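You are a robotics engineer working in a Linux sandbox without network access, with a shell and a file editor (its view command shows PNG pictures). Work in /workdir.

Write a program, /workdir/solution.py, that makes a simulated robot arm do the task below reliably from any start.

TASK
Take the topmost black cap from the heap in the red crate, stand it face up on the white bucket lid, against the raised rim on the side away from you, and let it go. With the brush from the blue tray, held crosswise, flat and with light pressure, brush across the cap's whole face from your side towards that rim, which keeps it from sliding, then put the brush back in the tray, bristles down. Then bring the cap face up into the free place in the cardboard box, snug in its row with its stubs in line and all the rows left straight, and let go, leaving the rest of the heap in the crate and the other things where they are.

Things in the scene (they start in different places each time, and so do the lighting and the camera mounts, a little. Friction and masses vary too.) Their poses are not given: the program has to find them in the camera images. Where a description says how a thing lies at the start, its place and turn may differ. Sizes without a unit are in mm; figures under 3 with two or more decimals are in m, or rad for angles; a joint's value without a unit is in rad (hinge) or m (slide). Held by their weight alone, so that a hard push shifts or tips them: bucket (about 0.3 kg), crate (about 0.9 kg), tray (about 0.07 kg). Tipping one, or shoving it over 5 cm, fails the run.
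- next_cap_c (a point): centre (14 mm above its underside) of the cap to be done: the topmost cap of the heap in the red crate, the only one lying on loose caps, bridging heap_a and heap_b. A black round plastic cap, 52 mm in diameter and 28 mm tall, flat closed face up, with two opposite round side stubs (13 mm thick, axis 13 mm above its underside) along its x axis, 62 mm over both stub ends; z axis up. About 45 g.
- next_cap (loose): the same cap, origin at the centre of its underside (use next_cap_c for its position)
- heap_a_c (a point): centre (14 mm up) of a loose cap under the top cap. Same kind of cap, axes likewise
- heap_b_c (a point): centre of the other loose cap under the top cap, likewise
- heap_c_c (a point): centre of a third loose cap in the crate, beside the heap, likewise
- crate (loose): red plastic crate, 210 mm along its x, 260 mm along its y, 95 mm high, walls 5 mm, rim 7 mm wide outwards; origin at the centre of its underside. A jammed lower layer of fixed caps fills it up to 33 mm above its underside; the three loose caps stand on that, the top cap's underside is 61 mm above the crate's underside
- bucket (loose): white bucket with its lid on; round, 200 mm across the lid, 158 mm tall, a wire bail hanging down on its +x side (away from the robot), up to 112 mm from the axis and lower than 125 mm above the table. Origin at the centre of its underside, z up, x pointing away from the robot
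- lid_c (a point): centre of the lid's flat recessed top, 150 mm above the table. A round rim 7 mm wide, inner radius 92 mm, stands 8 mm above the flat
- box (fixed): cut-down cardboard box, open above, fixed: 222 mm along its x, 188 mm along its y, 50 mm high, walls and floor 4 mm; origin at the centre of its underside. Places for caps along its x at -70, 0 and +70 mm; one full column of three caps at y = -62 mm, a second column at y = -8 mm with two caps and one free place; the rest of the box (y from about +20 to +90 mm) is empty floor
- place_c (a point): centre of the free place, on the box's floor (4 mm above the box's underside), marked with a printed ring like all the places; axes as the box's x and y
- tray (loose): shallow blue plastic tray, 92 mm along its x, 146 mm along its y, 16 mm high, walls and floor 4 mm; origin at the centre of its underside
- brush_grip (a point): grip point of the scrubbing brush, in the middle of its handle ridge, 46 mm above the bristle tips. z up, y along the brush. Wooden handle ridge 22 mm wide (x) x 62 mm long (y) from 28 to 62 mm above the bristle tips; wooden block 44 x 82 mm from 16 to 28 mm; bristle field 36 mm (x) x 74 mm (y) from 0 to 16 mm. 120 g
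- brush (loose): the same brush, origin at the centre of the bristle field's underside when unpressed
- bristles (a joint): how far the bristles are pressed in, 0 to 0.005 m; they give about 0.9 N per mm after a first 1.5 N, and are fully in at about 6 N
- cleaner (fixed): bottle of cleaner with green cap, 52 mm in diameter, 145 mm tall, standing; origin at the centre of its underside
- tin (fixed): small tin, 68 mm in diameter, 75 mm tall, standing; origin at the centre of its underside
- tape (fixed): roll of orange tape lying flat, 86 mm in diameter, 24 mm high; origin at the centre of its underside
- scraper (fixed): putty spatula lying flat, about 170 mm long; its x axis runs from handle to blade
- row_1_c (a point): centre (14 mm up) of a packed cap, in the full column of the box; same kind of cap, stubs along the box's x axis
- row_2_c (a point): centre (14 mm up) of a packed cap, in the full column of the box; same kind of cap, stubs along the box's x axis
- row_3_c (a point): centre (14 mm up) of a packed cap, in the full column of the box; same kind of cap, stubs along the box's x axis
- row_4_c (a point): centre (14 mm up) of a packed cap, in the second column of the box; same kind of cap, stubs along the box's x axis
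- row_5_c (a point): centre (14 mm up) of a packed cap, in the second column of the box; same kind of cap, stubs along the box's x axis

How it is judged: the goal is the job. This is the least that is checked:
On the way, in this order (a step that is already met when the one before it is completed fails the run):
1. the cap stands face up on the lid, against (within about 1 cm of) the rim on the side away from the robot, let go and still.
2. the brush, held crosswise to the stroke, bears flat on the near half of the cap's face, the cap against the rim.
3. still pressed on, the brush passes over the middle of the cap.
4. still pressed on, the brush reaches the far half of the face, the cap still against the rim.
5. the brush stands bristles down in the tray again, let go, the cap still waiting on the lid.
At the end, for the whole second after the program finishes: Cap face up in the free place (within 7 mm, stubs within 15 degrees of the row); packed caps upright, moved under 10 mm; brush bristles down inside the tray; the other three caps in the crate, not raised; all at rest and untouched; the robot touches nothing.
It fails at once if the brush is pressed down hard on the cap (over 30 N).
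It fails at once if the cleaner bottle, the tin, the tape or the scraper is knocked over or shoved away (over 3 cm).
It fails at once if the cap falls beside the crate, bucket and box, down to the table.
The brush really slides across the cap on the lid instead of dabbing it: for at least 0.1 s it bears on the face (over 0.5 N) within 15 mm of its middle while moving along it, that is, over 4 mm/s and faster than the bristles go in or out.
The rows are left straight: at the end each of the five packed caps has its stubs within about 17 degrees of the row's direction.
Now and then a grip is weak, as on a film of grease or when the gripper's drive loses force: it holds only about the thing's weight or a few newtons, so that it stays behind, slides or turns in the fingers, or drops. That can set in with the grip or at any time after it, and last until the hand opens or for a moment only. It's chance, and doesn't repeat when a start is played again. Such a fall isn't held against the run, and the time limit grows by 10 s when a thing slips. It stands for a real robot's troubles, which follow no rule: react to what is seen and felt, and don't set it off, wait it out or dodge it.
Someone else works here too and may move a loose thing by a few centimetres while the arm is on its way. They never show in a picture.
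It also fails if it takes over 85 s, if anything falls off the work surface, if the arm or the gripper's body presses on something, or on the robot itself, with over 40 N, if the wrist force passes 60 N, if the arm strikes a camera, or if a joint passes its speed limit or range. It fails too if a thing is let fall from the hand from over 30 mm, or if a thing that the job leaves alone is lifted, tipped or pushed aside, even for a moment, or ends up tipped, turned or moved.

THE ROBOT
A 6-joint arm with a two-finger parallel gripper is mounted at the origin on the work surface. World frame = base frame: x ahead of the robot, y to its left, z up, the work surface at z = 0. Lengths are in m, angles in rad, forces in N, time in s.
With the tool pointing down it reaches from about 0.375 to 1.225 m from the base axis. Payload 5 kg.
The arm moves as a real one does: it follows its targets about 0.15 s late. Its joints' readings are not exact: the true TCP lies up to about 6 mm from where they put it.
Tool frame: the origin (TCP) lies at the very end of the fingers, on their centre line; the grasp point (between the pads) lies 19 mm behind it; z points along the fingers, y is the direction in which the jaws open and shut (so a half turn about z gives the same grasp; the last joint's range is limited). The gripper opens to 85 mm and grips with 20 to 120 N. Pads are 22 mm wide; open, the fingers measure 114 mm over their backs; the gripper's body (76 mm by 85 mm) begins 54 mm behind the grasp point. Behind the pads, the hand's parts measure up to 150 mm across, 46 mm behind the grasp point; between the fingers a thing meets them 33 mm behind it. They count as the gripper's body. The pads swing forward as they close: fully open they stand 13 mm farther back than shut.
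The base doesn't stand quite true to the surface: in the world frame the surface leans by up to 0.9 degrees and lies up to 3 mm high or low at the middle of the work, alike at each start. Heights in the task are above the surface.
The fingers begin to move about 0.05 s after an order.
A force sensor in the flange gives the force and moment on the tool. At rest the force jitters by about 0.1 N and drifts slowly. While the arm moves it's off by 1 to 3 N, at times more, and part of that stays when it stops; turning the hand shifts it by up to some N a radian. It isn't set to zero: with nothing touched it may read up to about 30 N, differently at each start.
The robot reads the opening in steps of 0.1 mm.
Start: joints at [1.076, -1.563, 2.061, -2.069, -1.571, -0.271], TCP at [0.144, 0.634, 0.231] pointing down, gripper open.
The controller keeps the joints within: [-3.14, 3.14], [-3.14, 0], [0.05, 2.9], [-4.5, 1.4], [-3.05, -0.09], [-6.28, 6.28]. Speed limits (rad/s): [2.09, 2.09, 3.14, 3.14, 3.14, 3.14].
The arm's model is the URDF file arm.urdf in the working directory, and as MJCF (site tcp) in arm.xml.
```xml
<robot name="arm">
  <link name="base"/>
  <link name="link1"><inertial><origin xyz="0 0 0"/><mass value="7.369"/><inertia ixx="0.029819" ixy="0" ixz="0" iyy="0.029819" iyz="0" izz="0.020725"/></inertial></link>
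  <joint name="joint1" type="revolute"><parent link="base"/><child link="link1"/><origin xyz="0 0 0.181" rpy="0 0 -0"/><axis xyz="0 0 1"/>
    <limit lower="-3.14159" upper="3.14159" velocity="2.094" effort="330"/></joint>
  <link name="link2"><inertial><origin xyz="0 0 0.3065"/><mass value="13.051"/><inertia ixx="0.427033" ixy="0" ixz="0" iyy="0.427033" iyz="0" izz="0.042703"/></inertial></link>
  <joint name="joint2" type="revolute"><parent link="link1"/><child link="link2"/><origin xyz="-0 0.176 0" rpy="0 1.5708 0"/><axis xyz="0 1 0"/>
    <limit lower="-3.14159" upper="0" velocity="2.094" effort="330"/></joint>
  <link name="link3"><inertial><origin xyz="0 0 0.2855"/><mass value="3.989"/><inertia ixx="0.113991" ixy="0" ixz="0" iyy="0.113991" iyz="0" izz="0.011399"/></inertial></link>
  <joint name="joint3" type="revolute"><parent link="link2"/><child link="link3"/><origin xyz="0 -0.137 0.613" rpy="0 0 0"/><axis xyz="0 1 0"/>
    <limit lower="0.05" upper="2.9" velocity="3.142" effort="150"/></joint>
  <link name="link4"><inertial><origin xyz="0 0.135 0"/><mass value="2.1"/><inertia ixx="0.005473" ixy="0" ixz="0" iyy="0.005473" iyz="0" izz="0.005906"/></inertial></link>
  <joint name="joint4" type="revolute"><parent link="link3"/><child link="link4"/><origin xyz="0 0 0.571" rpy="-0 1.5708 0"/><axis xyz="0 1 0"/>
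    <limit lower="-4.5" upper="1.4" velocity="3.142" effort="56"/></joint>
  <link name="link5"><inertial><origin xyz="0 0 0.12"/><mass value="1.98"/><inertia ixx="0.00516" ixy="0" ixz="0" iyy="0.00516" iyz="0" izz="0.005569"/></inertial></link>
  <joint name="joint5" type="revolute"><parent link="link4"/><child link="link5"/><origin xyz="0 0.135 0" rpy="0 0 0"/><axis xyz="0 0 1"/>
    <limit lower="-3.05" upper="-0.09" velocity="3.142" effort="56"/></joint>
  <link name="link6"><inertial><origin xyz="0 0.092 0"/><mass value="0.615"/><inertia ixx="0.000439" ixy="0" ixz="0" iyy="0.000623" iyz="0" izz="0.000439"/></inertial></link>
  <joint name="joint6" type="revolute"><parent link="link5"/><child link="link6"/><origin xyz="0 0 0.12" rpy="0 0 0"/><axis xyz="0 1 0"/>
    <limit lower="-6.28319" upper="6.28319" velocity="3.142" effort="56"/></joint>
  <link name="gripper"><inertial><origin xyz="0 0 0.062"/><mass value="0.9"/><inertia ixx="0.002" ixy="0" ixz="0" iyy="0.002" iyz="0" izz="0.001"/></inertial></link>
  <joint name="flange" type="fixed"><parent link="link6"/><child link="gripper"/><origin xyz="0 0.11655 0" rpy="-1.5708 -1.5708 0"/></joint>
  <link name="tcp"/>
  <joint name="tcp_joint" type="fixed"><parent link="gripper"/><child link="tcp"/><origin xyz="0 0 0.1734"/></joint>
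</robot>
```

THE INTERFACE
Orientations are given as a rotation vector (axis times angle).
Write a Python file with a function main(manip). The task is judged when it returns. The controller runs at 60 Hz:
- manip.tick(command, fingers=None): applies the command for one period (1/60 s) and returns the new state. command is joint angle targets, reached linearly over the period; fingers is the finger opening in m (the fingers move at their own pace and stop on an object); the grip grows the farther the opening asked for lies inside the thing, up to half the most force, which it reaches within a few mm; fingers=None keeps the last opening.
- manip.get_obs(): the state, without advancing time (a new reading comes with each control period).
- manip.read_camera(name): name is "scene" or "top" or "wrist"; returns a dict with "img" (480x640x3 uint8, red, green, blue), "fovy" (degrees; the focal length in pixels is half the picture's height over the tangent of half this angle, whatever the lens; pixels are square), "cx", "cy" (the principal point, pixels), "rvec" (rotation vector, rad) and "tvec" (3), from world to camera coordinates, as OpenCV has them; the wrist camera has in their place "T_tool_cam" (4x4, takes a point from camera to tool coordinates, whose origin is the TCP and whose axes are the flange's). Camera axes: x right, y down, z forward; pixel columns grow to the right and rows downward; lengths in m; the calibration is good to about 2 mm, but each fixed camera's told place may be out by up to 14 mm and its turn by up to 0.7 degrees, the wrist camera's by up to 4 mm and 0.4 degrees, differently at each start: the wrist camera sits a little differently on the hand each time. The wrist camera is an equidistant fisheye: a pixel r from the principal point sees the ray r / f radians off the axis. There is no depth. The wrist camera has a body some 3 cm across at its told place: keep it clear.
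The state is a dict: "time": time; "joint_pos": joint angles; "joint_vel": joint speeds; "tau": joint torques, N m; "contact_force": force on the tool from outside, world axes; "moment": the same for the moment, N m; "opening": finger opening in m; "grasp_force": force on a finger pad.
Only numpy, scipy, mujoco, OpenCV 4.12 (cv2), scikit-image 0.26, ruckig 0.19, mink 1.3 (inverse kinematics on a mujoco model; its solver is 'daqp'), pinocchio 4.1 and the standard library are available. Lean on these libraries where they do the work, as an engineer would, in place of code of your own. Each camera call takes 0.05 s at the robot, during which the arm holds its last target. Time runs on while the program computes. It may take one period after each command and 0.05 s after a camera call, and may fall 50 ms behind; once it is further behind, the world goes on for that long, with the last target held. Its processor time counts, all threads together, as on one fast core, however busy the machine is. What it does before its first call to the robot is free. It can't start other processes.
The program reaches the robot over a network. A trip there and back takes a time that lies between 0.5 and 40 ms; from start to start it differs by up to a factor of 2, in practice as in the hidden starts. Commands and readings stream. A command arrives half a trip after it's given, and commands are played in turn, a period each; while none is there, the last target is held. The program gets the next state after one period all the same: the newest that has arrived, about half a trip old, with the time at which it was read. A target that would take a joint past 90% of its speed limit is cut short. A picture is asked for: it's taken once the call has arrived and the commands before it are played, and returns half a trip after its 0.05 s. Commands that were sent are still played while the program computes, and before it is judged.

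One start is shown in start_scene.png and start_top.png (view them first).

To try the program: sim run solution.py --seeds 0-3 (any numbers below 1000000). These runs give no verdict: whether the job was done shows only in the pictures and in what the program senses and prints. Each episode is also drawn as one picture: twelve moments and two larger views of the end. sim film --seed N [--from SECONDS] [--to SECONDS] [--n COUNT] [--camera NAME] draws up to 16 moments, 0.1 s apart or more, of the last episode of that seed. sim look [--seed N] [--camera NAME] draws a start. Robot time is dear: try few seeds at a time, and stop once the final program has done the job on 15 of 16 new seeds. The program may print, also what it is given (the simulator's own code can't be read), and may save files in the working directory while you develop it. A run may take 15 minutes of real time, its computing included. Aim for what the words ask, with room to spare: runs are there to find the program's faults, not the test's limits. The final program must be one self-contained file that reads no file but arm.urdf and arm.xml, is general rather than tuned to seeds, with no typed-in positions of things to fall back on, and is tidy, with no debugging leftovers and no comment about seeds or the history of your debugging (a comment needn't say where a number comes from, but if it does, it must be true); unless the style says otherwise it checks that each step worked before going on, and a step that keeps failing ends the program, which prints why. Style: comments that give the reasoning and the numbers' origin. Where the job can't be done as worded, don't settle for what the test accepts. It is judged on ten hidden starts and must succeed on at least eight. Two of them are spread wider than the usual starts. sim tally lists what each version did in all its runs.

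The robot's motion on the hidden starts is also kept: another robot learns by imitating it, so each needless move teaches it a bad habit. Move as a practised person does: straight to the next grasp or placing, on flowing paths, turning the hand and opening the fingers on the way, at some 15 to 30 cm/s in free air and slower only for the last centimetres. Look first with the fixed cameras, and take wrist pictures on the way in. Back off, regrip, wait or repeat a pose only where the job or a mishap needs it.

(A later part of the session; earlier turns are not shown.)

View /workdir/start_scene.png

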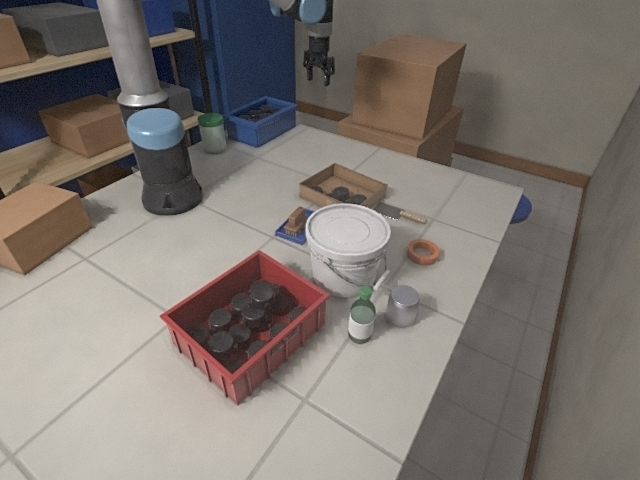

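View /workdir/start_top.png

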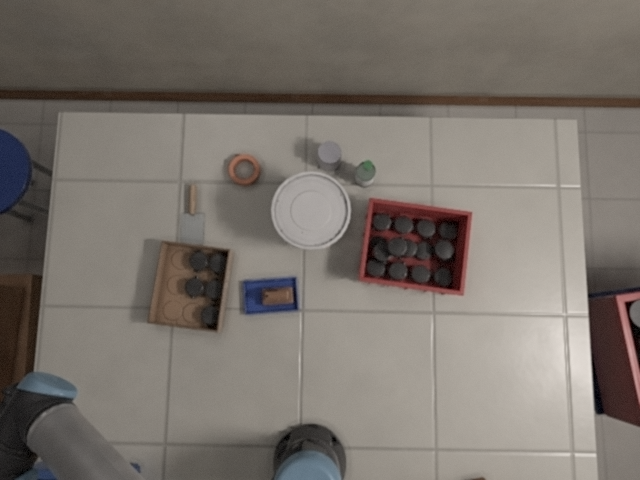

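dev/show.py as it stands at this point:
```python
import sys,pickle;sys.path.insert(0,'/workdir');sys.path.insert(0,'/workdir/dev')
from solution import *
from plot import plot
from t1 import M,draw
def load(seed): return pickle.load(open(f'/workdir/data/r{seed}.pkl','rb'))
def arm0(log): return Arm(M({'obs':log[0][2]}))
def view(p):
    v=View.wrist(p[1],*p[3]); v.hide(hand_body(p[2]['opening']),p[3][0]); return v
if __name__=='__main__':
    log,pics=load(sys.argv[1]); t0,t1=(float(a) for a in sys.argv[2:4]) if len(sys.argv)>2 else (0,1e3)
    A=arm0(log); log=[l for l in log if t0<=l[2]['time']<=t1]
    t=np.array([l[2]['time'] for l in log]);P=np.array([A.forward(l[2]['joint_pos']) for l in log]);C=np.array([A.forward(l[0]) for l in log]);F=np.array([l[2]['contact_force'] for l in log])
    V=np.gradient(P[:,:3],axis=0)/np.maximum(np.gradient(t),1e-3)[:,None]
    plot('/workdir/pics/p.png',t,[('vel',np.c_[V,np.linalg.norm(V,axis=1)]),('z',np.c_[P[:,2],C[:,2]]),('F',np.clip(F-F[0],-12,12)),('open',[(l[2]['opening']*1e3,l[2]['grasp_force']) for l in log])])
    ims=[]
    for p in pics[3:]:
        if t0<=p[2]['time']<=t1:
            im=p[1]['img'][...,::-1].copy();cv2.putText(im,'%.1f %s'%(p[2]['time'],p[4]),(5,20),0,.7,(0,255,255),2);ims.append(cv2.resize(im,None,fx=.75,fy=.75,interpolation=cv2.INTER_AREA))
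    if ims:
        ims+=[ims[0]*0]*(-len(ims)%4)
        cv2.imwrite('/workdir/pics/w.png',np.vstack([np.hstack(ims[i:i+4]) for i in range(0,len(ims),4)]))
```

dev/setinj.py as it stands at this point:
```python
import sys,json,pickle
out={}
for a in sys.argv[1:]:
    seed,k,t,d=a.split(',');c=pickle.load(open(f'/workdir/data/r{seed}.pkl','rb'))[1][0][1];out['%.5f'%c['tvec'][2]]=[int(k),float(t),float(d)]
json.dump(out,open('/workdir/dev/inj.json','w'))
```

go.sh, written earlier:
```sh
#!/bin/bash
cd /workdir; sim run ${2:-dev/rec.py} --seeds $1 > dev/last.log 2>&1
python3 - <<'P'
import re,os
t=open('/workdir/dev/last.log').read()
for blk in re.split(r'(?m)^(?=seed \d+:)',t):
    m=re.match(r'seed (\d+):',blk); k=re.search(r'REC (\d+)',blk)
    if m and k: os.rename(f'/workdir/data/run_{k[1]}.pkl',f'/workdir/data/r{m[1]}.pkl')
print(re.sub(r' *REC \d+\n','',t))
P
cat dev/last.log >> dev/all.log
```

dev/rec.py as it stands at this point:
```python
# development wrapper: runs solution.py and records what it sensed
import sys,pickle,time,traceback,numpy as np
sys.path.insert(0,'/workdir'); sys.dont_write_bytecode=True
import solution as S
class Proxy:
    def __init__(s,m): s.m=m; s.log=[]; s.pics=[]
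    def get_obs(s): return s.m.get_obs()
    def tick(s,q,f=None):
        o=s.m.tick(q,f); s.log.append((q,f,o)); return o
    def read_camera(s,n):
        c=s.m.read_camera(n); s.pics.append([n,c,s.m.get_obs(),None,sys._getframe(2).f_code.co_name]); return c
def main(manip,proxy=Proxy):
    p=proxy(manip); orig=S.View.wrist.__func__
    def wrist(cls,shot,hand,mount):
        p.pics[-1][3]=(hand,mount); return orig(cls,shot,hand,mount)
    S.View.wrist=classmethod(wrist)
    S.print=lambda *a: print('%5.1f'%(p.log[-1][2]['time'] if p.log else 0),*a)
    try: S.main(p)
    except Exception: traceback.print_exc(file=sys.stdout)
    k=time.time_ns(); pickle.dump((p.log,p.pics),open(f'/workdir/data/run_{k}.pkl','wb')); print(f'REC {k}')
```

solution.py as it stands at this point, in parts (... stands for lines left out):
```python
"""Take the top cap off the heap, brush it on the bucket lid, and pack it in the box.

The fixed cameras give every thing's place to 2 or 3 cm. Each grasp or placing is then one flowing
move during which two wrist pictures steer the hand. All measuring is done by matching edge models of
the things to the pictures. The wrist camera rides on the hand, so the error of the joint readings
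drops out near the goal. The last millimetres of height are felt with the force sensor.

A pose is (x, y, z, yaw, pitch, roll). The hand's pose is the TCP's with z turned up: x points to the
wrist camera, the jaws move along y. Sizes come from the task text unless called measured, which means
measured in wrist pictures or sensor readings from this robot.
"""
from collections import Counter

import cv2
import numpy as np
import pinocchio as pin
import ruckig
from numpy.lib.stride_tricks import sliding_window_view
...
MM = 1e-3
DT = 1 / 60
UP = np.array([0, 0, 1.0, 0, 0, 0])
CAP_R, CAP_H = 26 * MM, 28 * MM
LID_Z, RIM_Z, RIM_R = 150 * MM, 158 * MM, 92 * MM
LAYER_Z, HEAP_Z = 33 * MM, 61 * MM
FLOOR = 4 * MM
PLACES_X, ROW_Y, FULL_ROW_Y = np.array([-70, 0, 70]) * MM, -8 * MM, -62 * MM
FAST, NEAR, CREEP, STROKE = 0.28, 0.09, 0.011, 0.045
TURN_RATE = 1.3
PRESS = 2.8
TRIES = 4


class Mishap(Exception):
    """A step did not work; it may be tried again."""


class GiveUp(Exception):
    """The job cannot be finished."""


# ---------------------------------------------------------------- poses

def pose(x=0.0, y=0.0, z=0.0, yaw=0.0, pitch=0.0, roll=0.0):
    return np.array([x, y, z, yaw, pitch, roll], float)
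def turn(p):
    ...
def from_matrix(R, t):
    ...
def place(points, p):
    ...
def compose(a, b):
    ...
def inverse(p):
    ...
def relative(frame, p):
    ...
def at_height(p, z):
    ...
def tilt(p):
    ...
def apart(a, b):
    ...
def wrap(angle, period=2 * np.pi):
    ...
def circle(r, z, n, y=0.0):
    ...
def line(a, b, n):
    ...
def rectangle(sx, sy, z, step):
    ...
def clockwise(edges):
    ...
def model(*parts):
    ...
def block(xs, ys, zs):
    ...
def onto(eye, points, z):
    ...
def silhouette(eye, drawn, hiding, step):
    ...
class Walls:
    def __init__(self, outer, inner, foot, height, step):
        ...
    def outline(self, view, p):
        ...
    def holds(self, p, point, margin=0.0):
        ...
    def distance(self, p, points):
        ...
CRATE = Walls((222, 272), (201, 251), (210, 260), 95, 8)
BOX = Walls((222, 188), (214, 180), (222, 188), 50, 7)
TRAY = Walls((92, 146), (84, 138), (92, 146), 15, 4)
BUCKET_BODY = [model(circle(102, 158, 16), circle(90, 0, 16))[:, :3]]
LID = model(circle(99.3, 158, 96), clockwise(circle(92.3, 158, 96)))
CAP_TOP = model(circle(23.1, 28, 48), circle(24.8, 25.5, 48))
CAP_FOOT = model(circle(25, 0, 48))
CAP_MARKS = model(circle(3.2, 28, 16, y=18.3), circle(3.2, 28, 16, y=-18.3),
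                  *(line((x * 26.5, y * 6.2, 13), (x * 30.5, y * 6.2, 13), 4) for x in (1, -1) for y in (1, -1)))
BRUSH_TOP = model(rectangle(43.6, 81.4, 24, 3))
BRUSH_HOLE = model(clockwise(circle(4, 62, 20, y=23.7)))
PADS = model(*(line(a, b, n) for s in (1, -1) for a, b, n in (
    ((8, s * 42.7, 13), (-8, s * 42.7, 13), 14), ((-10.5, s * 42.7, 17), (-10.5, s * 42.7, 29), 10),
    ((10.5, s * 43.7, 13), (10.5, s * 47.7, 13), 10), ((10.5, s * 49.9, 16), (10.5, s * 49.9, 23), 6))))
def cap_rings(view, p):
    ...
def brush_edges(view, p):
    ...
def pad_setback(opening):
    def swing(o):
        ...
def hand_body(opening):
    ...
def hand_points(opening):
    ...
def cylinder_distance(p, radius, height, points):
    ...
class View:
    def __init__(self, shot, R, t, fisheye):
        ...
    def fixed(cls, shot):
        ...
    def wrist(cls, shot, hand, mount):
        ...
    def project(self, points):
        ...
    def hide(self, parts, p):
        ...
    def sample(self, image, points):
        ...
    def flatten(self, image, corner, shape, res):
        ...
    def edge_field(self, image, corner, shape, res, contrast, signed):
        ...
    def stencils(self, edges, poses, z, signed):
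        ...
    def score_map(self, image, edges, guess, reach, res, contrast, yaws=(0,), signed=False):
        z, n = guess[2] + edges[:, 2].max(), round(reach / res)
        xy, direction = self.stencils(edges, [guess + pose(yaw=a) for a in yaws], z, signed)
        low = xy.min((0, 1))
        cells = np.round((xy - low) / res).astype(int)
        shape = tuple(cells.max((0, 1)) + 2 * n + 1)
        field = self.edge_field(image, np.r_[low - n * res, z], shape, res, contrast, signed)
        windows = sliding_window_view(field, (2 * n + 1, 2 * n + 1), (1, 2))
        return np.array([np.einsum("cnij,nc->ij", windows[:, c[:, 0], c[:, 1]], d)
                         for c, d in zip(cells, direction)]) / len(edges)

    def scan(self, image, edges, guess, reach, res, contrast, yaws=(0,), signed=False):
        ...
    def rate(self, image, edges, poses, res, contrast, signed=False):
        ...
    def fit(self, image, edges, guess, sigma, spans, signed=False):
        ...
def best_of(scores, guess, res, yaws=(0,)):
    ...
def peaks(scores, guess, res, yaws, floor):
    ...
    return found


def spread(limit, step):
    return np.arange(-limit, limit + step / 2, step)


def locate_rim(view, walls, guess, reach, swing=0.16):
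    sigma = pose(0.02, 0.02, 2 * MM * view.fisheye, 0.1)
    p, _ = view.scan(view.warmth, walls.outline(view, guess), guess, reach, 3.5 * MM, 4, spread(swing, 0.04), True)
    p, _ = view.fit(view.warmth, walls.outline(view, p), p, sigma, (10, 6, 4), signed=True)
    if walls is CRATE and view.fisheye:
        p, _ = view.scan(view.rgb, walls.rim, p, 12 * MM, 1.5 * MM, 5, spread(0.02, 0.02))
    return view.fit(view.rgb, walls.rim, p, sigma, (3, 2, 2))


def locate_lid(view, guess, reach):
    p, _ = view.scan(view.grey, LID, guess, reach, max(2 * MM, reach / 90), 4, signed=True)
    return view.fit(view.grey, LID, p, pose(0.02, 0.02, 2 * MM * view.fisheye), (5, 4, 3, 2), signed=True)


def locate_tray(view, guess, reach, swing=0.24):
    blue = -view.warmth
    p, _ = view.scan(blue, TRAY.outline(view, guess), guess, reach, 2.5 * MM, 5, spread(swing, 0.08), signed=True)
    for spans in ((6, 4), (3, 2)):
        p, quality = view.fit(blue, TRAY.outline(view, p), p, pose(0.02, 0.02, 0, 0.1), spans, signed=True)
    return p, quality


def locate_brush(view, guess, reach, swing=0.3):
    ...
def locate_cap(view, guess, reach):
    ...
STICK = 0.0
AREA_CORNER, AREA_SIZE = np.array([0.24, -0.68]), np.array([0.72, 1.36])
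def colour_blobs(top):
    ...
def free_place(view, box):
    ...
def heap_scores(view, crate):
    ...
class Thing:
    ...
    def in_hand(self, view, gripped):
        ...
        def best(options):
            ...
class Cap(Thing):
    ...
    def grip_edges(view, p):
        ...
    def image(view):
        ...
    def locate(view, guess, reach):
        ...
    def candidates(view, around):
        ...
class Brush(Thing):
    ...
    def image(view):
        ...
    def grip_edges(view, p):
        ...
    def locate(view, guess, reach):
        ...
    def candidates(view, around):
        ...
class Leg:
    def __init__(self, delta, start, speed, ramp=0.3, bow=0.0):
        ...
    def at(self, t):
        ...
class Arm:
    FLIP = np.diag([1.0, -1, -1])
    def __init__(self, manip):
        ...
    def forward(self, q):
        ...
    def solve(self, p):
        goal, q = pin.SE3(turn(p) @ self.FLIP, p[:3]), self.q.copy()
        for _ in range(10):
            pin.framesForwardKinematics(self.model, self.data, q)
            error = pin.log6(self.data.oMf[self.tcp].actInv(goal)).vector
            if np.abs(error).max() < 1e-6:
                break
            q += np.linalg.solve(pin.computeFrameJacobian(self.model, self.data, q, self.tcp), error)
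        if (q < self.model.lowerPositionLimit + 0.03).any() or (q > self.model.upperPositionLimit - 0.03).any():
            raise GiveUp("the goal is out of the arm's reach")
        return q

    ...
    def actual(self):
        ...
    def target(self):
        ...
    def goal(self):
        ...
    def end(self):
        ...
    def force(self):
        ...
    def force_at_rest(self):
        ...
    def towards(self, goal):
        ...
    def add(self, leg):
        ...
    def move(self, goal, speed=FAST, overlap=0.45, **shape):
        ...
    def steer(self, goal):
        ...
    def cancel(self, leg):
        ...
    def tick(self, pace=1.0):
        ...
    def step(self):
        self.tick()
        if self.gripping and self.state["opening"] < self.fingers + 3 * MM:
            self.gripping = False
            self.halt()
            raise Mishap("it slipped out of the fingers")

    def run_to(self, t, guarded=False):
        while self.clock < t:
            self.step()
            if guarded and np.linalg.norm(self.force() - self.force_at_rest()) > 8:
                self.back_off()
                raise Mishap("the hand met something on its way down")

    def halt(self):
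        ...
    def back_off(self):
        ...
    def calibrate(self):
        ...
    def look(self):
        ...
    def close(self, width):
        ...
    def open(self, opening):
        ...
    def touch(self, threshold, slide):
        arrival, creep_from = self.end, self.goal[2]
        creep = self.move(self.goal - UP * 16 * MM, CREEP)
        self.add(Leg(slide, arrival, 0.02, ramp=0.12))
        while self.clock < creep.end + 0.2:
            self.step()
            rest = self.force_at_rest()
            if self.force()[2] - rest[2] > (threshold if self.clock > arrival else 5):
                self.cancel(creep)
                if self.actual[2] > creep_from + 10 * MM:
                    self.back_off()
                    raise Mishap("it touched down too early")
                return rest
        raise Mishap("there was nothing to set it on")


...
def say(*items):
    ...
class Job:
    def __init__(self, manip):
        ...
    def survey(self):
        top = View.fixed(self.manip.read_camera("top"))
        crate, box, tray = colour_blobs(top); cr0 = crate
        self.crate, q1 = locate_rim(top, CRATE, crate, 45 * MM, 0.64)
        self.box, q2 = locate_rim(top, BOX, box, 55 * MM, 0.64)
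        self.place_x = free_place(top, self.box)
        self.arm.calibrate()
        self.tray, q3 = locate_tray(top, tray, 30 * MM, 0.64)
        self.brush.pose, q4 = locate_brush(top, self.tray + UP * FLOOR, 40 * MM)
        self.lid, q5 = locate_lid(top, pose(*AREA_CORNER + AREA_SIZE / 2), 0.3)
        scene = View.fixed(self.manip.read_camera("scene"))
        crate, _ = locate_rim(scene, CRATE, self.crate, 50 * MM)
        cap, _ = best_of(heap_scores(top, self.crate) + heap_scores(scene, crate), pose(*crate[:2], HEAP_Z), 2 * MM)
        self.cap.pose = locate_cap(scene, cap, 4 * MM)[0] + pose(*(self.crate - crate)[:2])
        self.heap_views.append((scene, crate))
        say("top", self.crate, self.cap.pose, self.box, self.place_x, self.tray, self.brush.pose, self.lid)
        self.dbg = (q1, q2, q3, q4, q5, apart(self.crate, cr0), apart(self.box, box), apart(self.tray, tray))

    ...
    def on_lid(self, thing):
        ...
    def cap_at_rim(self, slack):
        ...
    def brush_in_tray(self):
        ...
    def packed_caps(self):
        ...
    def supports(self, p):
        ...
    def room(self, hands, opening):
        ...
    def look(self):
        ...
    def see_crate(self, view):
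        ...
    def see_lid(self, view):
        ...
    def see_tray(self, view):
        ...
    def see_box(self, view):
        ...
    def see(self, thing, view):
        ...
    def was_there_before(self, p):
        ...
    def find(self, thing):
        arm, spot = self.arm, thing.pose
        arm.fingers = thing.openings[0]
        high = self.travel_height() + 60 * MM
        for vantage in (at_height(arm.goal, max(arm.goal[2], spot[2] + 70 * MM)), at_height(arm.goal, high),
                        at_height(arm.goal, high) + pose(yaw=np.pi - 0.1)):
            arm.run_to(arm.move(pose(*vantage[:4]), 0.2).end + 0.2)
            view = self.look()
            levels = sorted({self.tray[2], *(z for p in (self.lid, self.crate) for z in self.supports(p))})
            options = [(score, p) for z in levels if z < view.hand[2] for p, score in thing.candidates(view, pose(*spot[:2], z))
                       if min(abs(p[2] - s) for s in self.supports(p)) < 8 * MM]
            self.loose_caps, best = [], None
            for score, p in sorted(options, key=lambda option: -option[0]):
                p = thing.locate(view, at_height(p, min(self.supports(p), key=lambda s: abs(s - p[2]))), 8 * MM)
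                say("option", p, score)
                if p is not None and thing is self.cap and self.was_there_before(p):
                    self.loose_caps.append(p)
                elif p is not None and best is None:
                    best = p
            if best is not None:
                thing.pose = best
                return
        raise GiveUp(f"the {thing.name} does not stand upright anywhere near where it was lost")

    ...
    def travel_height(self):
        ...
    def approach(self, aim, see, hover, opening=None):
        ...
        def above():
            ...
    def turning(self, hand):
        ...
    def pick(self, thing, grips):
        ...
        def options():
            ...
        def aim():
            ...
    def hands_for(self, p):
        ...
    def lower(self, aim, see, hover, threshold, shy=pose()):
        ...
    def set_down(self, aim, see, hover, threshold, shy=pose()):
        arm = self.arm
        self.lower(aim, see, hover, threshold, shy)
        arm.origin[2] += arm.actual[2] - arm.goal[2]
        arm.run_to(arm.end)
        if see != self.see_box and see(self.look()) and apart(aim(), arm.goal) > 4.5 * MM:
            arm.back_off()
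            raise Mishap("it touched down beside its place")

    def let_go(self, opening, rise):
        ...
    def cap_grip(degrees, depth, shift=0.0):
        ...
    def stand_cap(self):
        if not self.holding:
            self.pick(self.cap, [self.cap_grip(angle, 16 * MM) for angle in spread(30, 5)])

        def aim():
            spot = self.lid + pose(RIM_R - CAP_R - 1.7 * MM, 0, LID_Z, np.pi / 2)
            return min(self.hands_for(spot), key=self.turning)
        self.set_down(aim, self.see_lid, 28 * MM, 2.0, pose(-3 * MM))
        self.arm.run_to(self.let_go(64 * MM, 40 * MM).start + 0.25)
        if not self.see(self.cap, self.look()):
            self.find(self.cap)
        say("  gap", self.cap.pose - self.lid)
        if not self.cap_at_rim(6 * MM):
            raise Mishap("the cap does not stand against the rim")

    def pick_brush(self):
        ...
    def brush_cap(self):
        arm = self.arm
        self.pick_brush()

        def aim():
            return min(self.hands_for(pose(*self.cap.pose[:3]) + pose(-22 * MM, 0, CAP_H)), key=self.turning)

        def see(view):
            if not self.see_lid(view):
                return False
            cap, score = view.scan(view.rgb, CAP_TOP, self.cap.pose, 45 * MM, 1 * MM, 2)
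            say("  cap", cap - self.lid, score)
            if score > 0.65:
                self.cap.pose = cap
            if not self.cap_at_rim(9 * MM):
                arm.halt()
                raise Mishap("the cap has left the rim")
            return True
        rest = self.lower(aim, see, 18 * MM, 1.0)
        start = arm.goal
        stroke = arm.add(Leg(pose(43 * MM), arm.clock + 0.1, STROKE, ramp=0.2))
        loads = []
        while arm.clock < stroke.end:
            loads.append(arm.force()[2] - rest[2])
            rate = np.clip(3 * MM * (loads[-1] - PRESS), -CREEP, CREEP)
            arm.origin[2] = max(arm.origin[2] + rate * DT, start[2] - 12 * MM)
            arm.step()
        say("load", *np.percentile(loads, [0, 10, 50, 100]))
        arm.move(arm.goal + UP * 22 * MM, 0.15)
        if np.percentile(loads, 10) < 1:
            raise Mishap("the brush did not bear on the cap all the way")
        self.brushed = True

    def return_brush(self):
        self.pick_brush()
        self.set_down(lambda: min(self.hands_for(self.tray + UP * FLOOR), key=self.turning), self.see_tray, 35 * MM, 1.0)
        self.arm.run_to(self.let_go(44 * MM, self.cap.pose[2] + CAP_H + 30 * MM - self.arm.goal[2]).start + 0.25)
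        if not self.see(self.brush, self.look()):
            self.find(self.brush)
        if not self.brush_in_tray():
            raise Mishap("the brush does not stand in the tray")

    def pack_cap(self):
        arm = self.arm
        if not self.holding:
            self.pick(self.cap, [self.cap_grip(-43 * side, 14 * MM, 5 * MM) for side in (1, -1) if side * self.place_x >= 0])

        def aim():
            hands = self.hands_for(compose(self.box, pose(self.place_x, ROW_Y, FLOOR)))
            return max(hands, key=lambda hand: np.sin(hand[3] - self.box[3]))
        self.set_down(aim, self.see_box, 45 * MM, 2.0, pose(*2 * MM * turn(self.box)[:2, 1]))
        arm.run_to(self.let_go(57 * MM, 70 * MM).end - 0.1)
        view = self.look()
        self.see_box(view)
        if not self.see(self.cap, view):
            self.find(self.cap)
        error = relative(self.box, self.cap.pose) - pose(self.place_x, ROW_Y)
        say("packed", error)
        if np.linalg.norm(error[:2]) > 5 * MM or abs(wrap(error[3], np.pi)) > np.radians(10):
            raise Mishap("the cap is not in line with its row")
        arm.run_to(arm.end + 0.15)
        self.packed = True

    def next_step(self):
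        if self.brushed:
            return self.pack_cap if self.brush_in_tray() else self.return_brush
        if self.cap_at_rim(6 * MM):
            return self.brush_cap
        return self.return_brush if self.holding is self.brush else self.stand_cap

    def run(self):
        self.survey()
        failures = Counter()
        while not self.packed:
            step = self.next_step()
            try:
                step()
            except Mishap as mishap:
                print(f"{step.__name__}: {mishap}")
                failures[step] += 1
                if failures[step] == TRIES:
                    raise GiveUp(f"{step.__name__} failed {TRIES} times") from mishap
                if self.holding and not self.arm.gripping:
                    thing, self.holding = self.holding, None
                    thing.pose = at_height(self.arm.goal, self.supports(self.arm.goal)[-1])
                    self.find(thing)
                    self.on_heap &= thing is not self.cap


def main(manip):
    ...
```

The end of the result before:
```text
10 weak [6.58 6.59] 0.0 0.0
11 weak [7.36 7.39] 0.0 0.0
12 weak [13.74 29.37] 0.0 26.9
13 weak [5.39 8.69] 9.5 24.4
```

```bash
cd /workdir; python3 - <<'E'
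import sys;sys.path.insert(0,'/workdir/dev')
from show import *
for seed,t,lid in((2,8.6,(.5296,.0915)),(8,8.6,None),(9,7.5,None),(3,2.8,(.6509,.0126)),(13,2.9,(.6317,.08))):
    log,pics=load(seed);A=arm0(log)
    if lid is None:
        top=View.fixed(pics[0][1]);lid=locate_lid(top,pose(.6,0),.3)[0][:2]
    l=min(log,key=lambda l:abs(l[2]['time']-t));p=A.forward(l[2]['joint_pos'])
    print(seed,((p[:3]-[*lid,0])*1e3).round(),[round(q[2]['time'],1) for q in pics[3:9]])
E
```

```text
2 [ 62.   2. 184.] [4.2, 5.1, 8.0, 8.4, 9.8, 11.1]
8 [ 61.  14. 176.] [3.8, 4.5, 5.5, 7.8, 8.3, 9.7]
9 [ 50.   3. 178.] [3.9, 4.4, 6.8, 7.3, 8.3, 9.6]
3 [-214.   95.  200.] [4.1, 4.5, 7.0, 7.4, 8.7, 9.2]
13 [-199.   -7.  195.] [3.8, 4.2, 6.8, 7.3, 8.8, 9.4]
```

```bash
cd /workdir; cp solution.py dev/v2.py; cat > solution.py <<'E'
"""Take the top cap off the heap, brush it on the bucket lid, and pack it in the box.

The fixed cameras give every thing's place to 2 or 3 cm. Each grasp or placing is then one flowing
move, steered by wrist pictures taken on the way. All measuring is done by matching edge models of the
things to the pictures. The wrist camera rides on the hand, so the error of the joint readings drops
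out near the goal. The last millimetres of height are felt with the force sensor. Every step is checked,
and the next one is chosen from how things lie, so a mishap leads back to the step that mends it.

A pose is (x, y, z, yaw, pitch, roll). A thing's origin is the centre of its underside. The hand's pose
is the TCP's with z turned up: x points to the wrist camera's side, the jaws move along y.
Sizes come from the task text unless called measured, that is, in this robot's pictures and readings.
"""
from collections import Counter

import cv2
import numpy as np
import pinocchio as pin
import ruckig
from numpy.lib.stride_tricks import sliding_window_view

cv2.setNumThreads(1)  # all threads' time is charged, so more of them gain nothing

MM = 1e-3
DT = 1 / 60
UP = np.array([0, 0, 1.0, 0, 0, 0])

CAP_R, CAP_H = 26 * MM, 28 * MM
LID_Z, RIM_Z, RIM_R = 150 * MM, 158 * MM, 92 * MM
LAYER_Z, HEAP_Z = 33 * MM, 61 * MM  # in the crate: top of the jammed layer, top of the loose caps on it
FLOOR = 4 * MM                      # of the box and of the tray
PLACES_X, ROW_Y, FULL_ROW_Y = np.array([-70, 0, 70]) * MM, -8 * MM, -62 * MM
AT_RIM = 64.3 * MM  # lid centre to cap centre when the cap touches the rim, as measured (66 on paper)

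# The stretch of table that is searched: what the arm reaches ahead of itself, without the table's edges.
AREA_CORNER, AREA_SIZE = np.array([0.22, -0.68]), np.array([0.76, 1.36])

FAST, NEAR, STROKE = 0.28, 0.09, 0.045  # m/s in free air, over the last centimetres, and when brushing
# Hard contacts measure about 40 N/mm and the arm obeys late. A touch at CREEP peaks near 15 N, and a
# knock at WARY stays under the wrist's 60 N.
CREEP, WARY = 0.011, 0.025
TURN_RATE = 1.3  # rad/s, under half the wrist joints' limit
# The bristles work between 1.5 and 6 N. The low end is light, and too little to tip the 3 N bucket.
PRESS = 2.8
TRIES = 4


class Mishap(Exception):
    """A step did not work; it may be tried again."""


class GiveUp(Exception):
    """The job cannot be finished."""


# ---------------------------------------------------------------- poses

def pose(x=0.0, y=0.0, z=0.0, yaw=0.0, pitch=0.0, roll=0.0):
    return np.array([x, y, z, yaw, pitch, roll], float)


def turn(p):
    return pin.rpy.rpyToMatrix(p[5], p[4], p[3])


def from_matrix(R, t):
    return np.concatenate([t, pin.rpy.matrixToRpy(R)[::-1]])


def place(points, p):
    return points @ turn(p).T + p[:3]


def compose(a, b):
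    return from_matrix(turn(a) @ turn(b), place(b[:3], a))


def inverse(p):
    return from_matrix(turn(p).T, -p[:3] @ turn(p))


def relative(frame, p):
    return compose(inverse(frame), p)


def at_height(p, z):
    return np.r_[p[:2], z, p[3:]]


def apart(a, b):
    """Horizontal distance."""
    return np.linalg.norm(a[:2] - b[:2])


def wrap(angle, period=2 * np.pi):
    return (angle + period / 2) % period - period / 2


def spread(limit, step):
    return np.arange(-limit, limit + step / 2, step)


# ---------------------------------------------------------------- shapes
# An edge model has one row per sample: a point and the edge's direction there. It is drawn in mm, and
# runs anticlockwise round the side that is brighter in the channel it is matched in.

def circle(r, z, n, y=0.0):
    a = (np.arange(n) + 0.5) * 2 * np.pi / n
    return np.c_[r * np.cos(a), y + r * np.sin(a), np.full(n, z), -np.sin(a), np.cos(a), np.zeros(n)]


def line(a, b, n):
    a, b = np.array(a, float), np.array(b, float)
    u = (np.arange(n)[:, None] + 0.5) / n
    return np.c_[a + u * (b - a), np.tile((b - a) / np.linalg.norm(b - a), (n, 1))]


def rectangle(sx, sy, z, step):
    x, y = sx / 2, sy / 2
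    u, v, nx, ny = x - 3, y - 3, round(sx / step), round(sy / step)  # corners are rounded, so left out
    return np.vstack([line((x, -v, z), (x, v, z), ny), line((u, y, z), (-u, y, z), nx),
                      line((-x, v, z), (-x, -v, z), ny), line((-u, -y, z), (u, -y, z), nx)])


def clockwise(edges):
    return edges * [1, 1, 1, -1, -1, -1]


def model(*parts):
    return np.vstack(parts) * [MM, MM, MM, 1, 1, 1]


def block(xs, ys, zs):
    return np.array([(x, y, z) for x in xs for y in ys for z in zs]) * MM


def onto(eye, points, z):
    """Where the rays from eye through points meet the level z."""
    return eye + (points - eye) * ((z - eye[2]) / (points[..., 2:] - eye[2]))


def silhouette(eye, drawn, hiding, step):
    """Outline, seen from eye, of a stack of level rectangles (x size, y size, height)."""
    edges = model(*(rectangle(*slab, step) for slab in drawn))
    keep = np.ones(len(edges), bool)
    for sx, sy, z in drawn + hiding:
        keep &= (np.abs(onto(eye, edges[:, :3], z * MM)[:, :2]) > np.array([sx, sy]) * MM / 2 - 1e-6).any(1)
    return edges[keep]


def cylinder_distance(p, radius, height, points):
    return np.maximum(np.linalg.norm(points[..., :2] - p[:2], axis=-1) - radius, points[..., 2] - p[2] - height)


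class Walls:
    """An open rectangular container."""

    def __init__(self, outer, inner, foot, height, step):
        self.rim = model(rectangle(*outer, height, step), rectangle(*inner, height, step))
        self.slabs, self.step = [(*outer, height), (*foot, 0)], step
        self.outer, self.inner, self.height = np.array(outer) * MM, np.array(inner) * MM, height * MM

    def outline(self, view, p):
        return silhouette(place(view.eye, inverse(p)), self.slabs, [], self.step)

    def holds(self, p, point):
        return (np.abs(place(point[:3], inverse(p))[:2]) < self.inner / 2).all()

    def distance(self, p, points):
        local = place(points, inverse(p))
        xy = np.abs(local[..., :2])
        sideways = np.maximum((xy - self.outer / 2).max(-1), (self.inner / 2 - xy).min(-1))
        return np.maximum(sideways, local[..., 2] - self.height)


# Where these differ a little from the task's figures, they are the measured places of the visible edges.
CRATE = Walls((222, 272), (201, 251), (210, 260), 95, 8)
BOX = Walls((222, 188), (214, 180), (222, 188), 50, 7)
TRAY = Walls((92, 146), (84, 138), (92, 146), 15, 4)
LID = model(circle(99.3, 158, 96), clockwise(circle(92.3, 158, 96)))  # the rim's top is a bright band
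BUCKET_BODY = [model(circle(102, 158, 16), circle(90, 0, 16))[:, :3]]
# Measured: the cap's face ends in a chamfer, and has two dimples at right angles to the stubs.
CAP_TOP = model(circle(23.1, 28, 48), circle(24.8, 25.5, 48))
CAP_FOOT = model(circle(25, 0, 48))
CAP_FACE = model(circle(6, 28, 6), circle(14, 28, 12))[:, :3]
CAP_MARKS = model(circle(3.2, 28, 16, y=18.3), circle(3.2, 28, 16, y=-18.3),
                  *(line((x * 26.5, y * 6.2, 13), (x * 30.5, y * 6.2, 13), 4) for x in (1, -1) for y in (1, -1)))
# Measured: the brush's block has rounded edges, and there is a dark hole in the top of the ridge.
BRUSH_BLOCK = [(43.6, 81.4, 24), (43.6, 81.4, 20)]
BRUSH_REST = [(36, 74, 0), (24, 64, 40), (24, 64, 50), (24, 64, 60)]
BRUSH_HOLE = model(clockwise(circle(4, 62, 20, y=23.7)))
# The fully open pads as the wrist camera sees them; their thickness, 7.2 mm, is measured.
PADS = model(*(line(a, b, n) for s in (1, -1) for a, b, n in (
    ((8, s * 42.7, 13), (-8, s * 42.7, 13), 14), ((-10.5, s * 42.7, 17), (-10.5, s * 42.7, 29), 10),
    ((10.5, s * 43.7, 13), (10.5, s * 47.7, 13), 10), ((10.5, s * 49.9, 16), (10.5, s * 49.9, 23), 6))))


def pad_setback(opening):
    """How far the fingertips stand behind the TCP: an arc that gives the stated 13 mm when fully open."""
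    def swing(o):
        return 57 * MM - np.sqrt((57 * MM) ** 2 - (o / 2 - 5 * MM) ** 2)
    return 13 * MM * swing(opening) / swing(85 * MM)


def hand_body(opening):
    """Convex parts that cover the gripper in the wrist picture."""
    h, tip = opening / 2 / MM, pad_setback(opening) / MM
    parts = [block((19, -40), (-25, 25), (70, 130))]
    for s in (1, -1):
        parts += [block((-12, 12), (s * (h - 1), s * (h + 9)), (tip - 1, tip + 38)),
                  block((-9, 9), (s * h, s * (h + 16)), (tip + 11, tip + 40)),
                  np.vstack([block((-15, 15), (s * (h + 2), s * (h + 45)), (tip + 42,)),
                             block((-20, 20), (s * 8, s * 80), (110,))])]
    return parts


def hand_points(opening):
    """The hand's lowest and outermost points, for judging whether it fits somewhere."""
    h, tip = opening / 2 / MM, pad_setback(opening) / MM
    half = np.vstack([block((-11, -5, 0, 5, 11), (h, h + 4, h + 8), (tip,)),  # fingertip
                      block((-7, 7), (h + 15,), (tip + 20,)),                 # finger's back
                      block((-12, 12), (h + 20, h + 33), (tip + 45,)),        # knuckle
                      block((-38, 38), (0, 43), (73,)), block((-12, 12), (70,), (80,)),  # body, linkage
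                      block((46, 86), (30,), (116,))])                        # camera, with a margin
    return np.vstack([half, half * [1, -1, 1]])


# ---------------------------------------------------------------- matching edge models to a picture

class View:
    """A picture with its camera. `free` marks the pixels that nothing known covers."""

    def __init__(self, shot, R, t, hand=None):
        self.rgb = cv2.GaussianBlur(shot["img"].astype(np.float32), (3, 3), 0.75)
        self.grey = cv2.cvtColor(self.rgb, cv2.COLOR_RGB2GRAY)
        # Red less blue: high on crate, cardboard and wood, low on the tray, and nearly blind to shadows.
        self.warmth = self.rgb[..., 0] - self.rgb[..., 2]
        self.f = 240 / np.tan(np.radians(shot["fovy"] / 2))
        self.centre = np.array([shot["cx"], shot["cy"]])
        self.R, self.t, self.eye = R, t, -R.T @ t
        self.hand, self.on_wrist = hand, hand is not None
        self.free = np.zeros((480, 640), np.uint8)
        self.free[4:-4, 4:-4] = 1

    @classmethod
    def fixed(cls, shot):
        return cls(shot, cv2.Rodrigues(shot["rvec"])[0], shot["tvec"])

    @classmethod
    def wrist(cls, shot, hand, mount):
        camera = compose(hand, mount)
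        return cls(shot, turn(camera).T, -camera[:3] @ turn(camera), hand)

    def project(self, points):
        p = points @ self.R.T + self.t
        if not self.on_wrist:
            return self.centre + self.f * p[..., :2] / p[..., 2:]
        r = np.hypot(p[..., 0], p[..., 1]) + 1e-9
        return self.centre + p[..., :2] * (self.f * np.arctan2(r, p[..., 2]) / r)[..., None]

    def hide(self, parts, p):
        for points in parts:
            cv2.fillConvexPoly(self.free, cv2.convexHull(self.project(place(points, p)).astype(np.int32)), 0)

    def sample(self, image, points):
        return cv2.remap(image, self.project(points).astype(np.float32)[None], None, cv2.INTER_LINEAR)[0]

    def flatten(self, image, corner, shape, res):
        """The image and `free`, redrawn on a level grid. Every fourth cell is projected, to save time."""
        i, j = (np.indices((shape[0] // 4 + 3, shape[1] // 4 + 3)) - 1) * 4 + 1.5
        uv = self.project(corner + np.stack([i, j, 0 * i], -1) * res).astype(np.float32)
        uv = cv2.resize(uv, None, fx=4, fy=4)[4:4 + shape[0], 4:4 + shape[1]]
        return cv2.remap(image, uv, None, cv2.INTER_LINEAR), cv2.remap(self.free, uv, None, cv2.INTER_NEAREST)

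    def edge_field(self, image, corner, shape, res, contrast, signed):
        """Edge normals on a level grid. Above `contrast` all edges count alike, whatever the lighting.

        Unsigned normals have their angle doubled, so that dark-bright and bright-dark agree."""
        flat, free = self.flatten(image, corner, shape, res)
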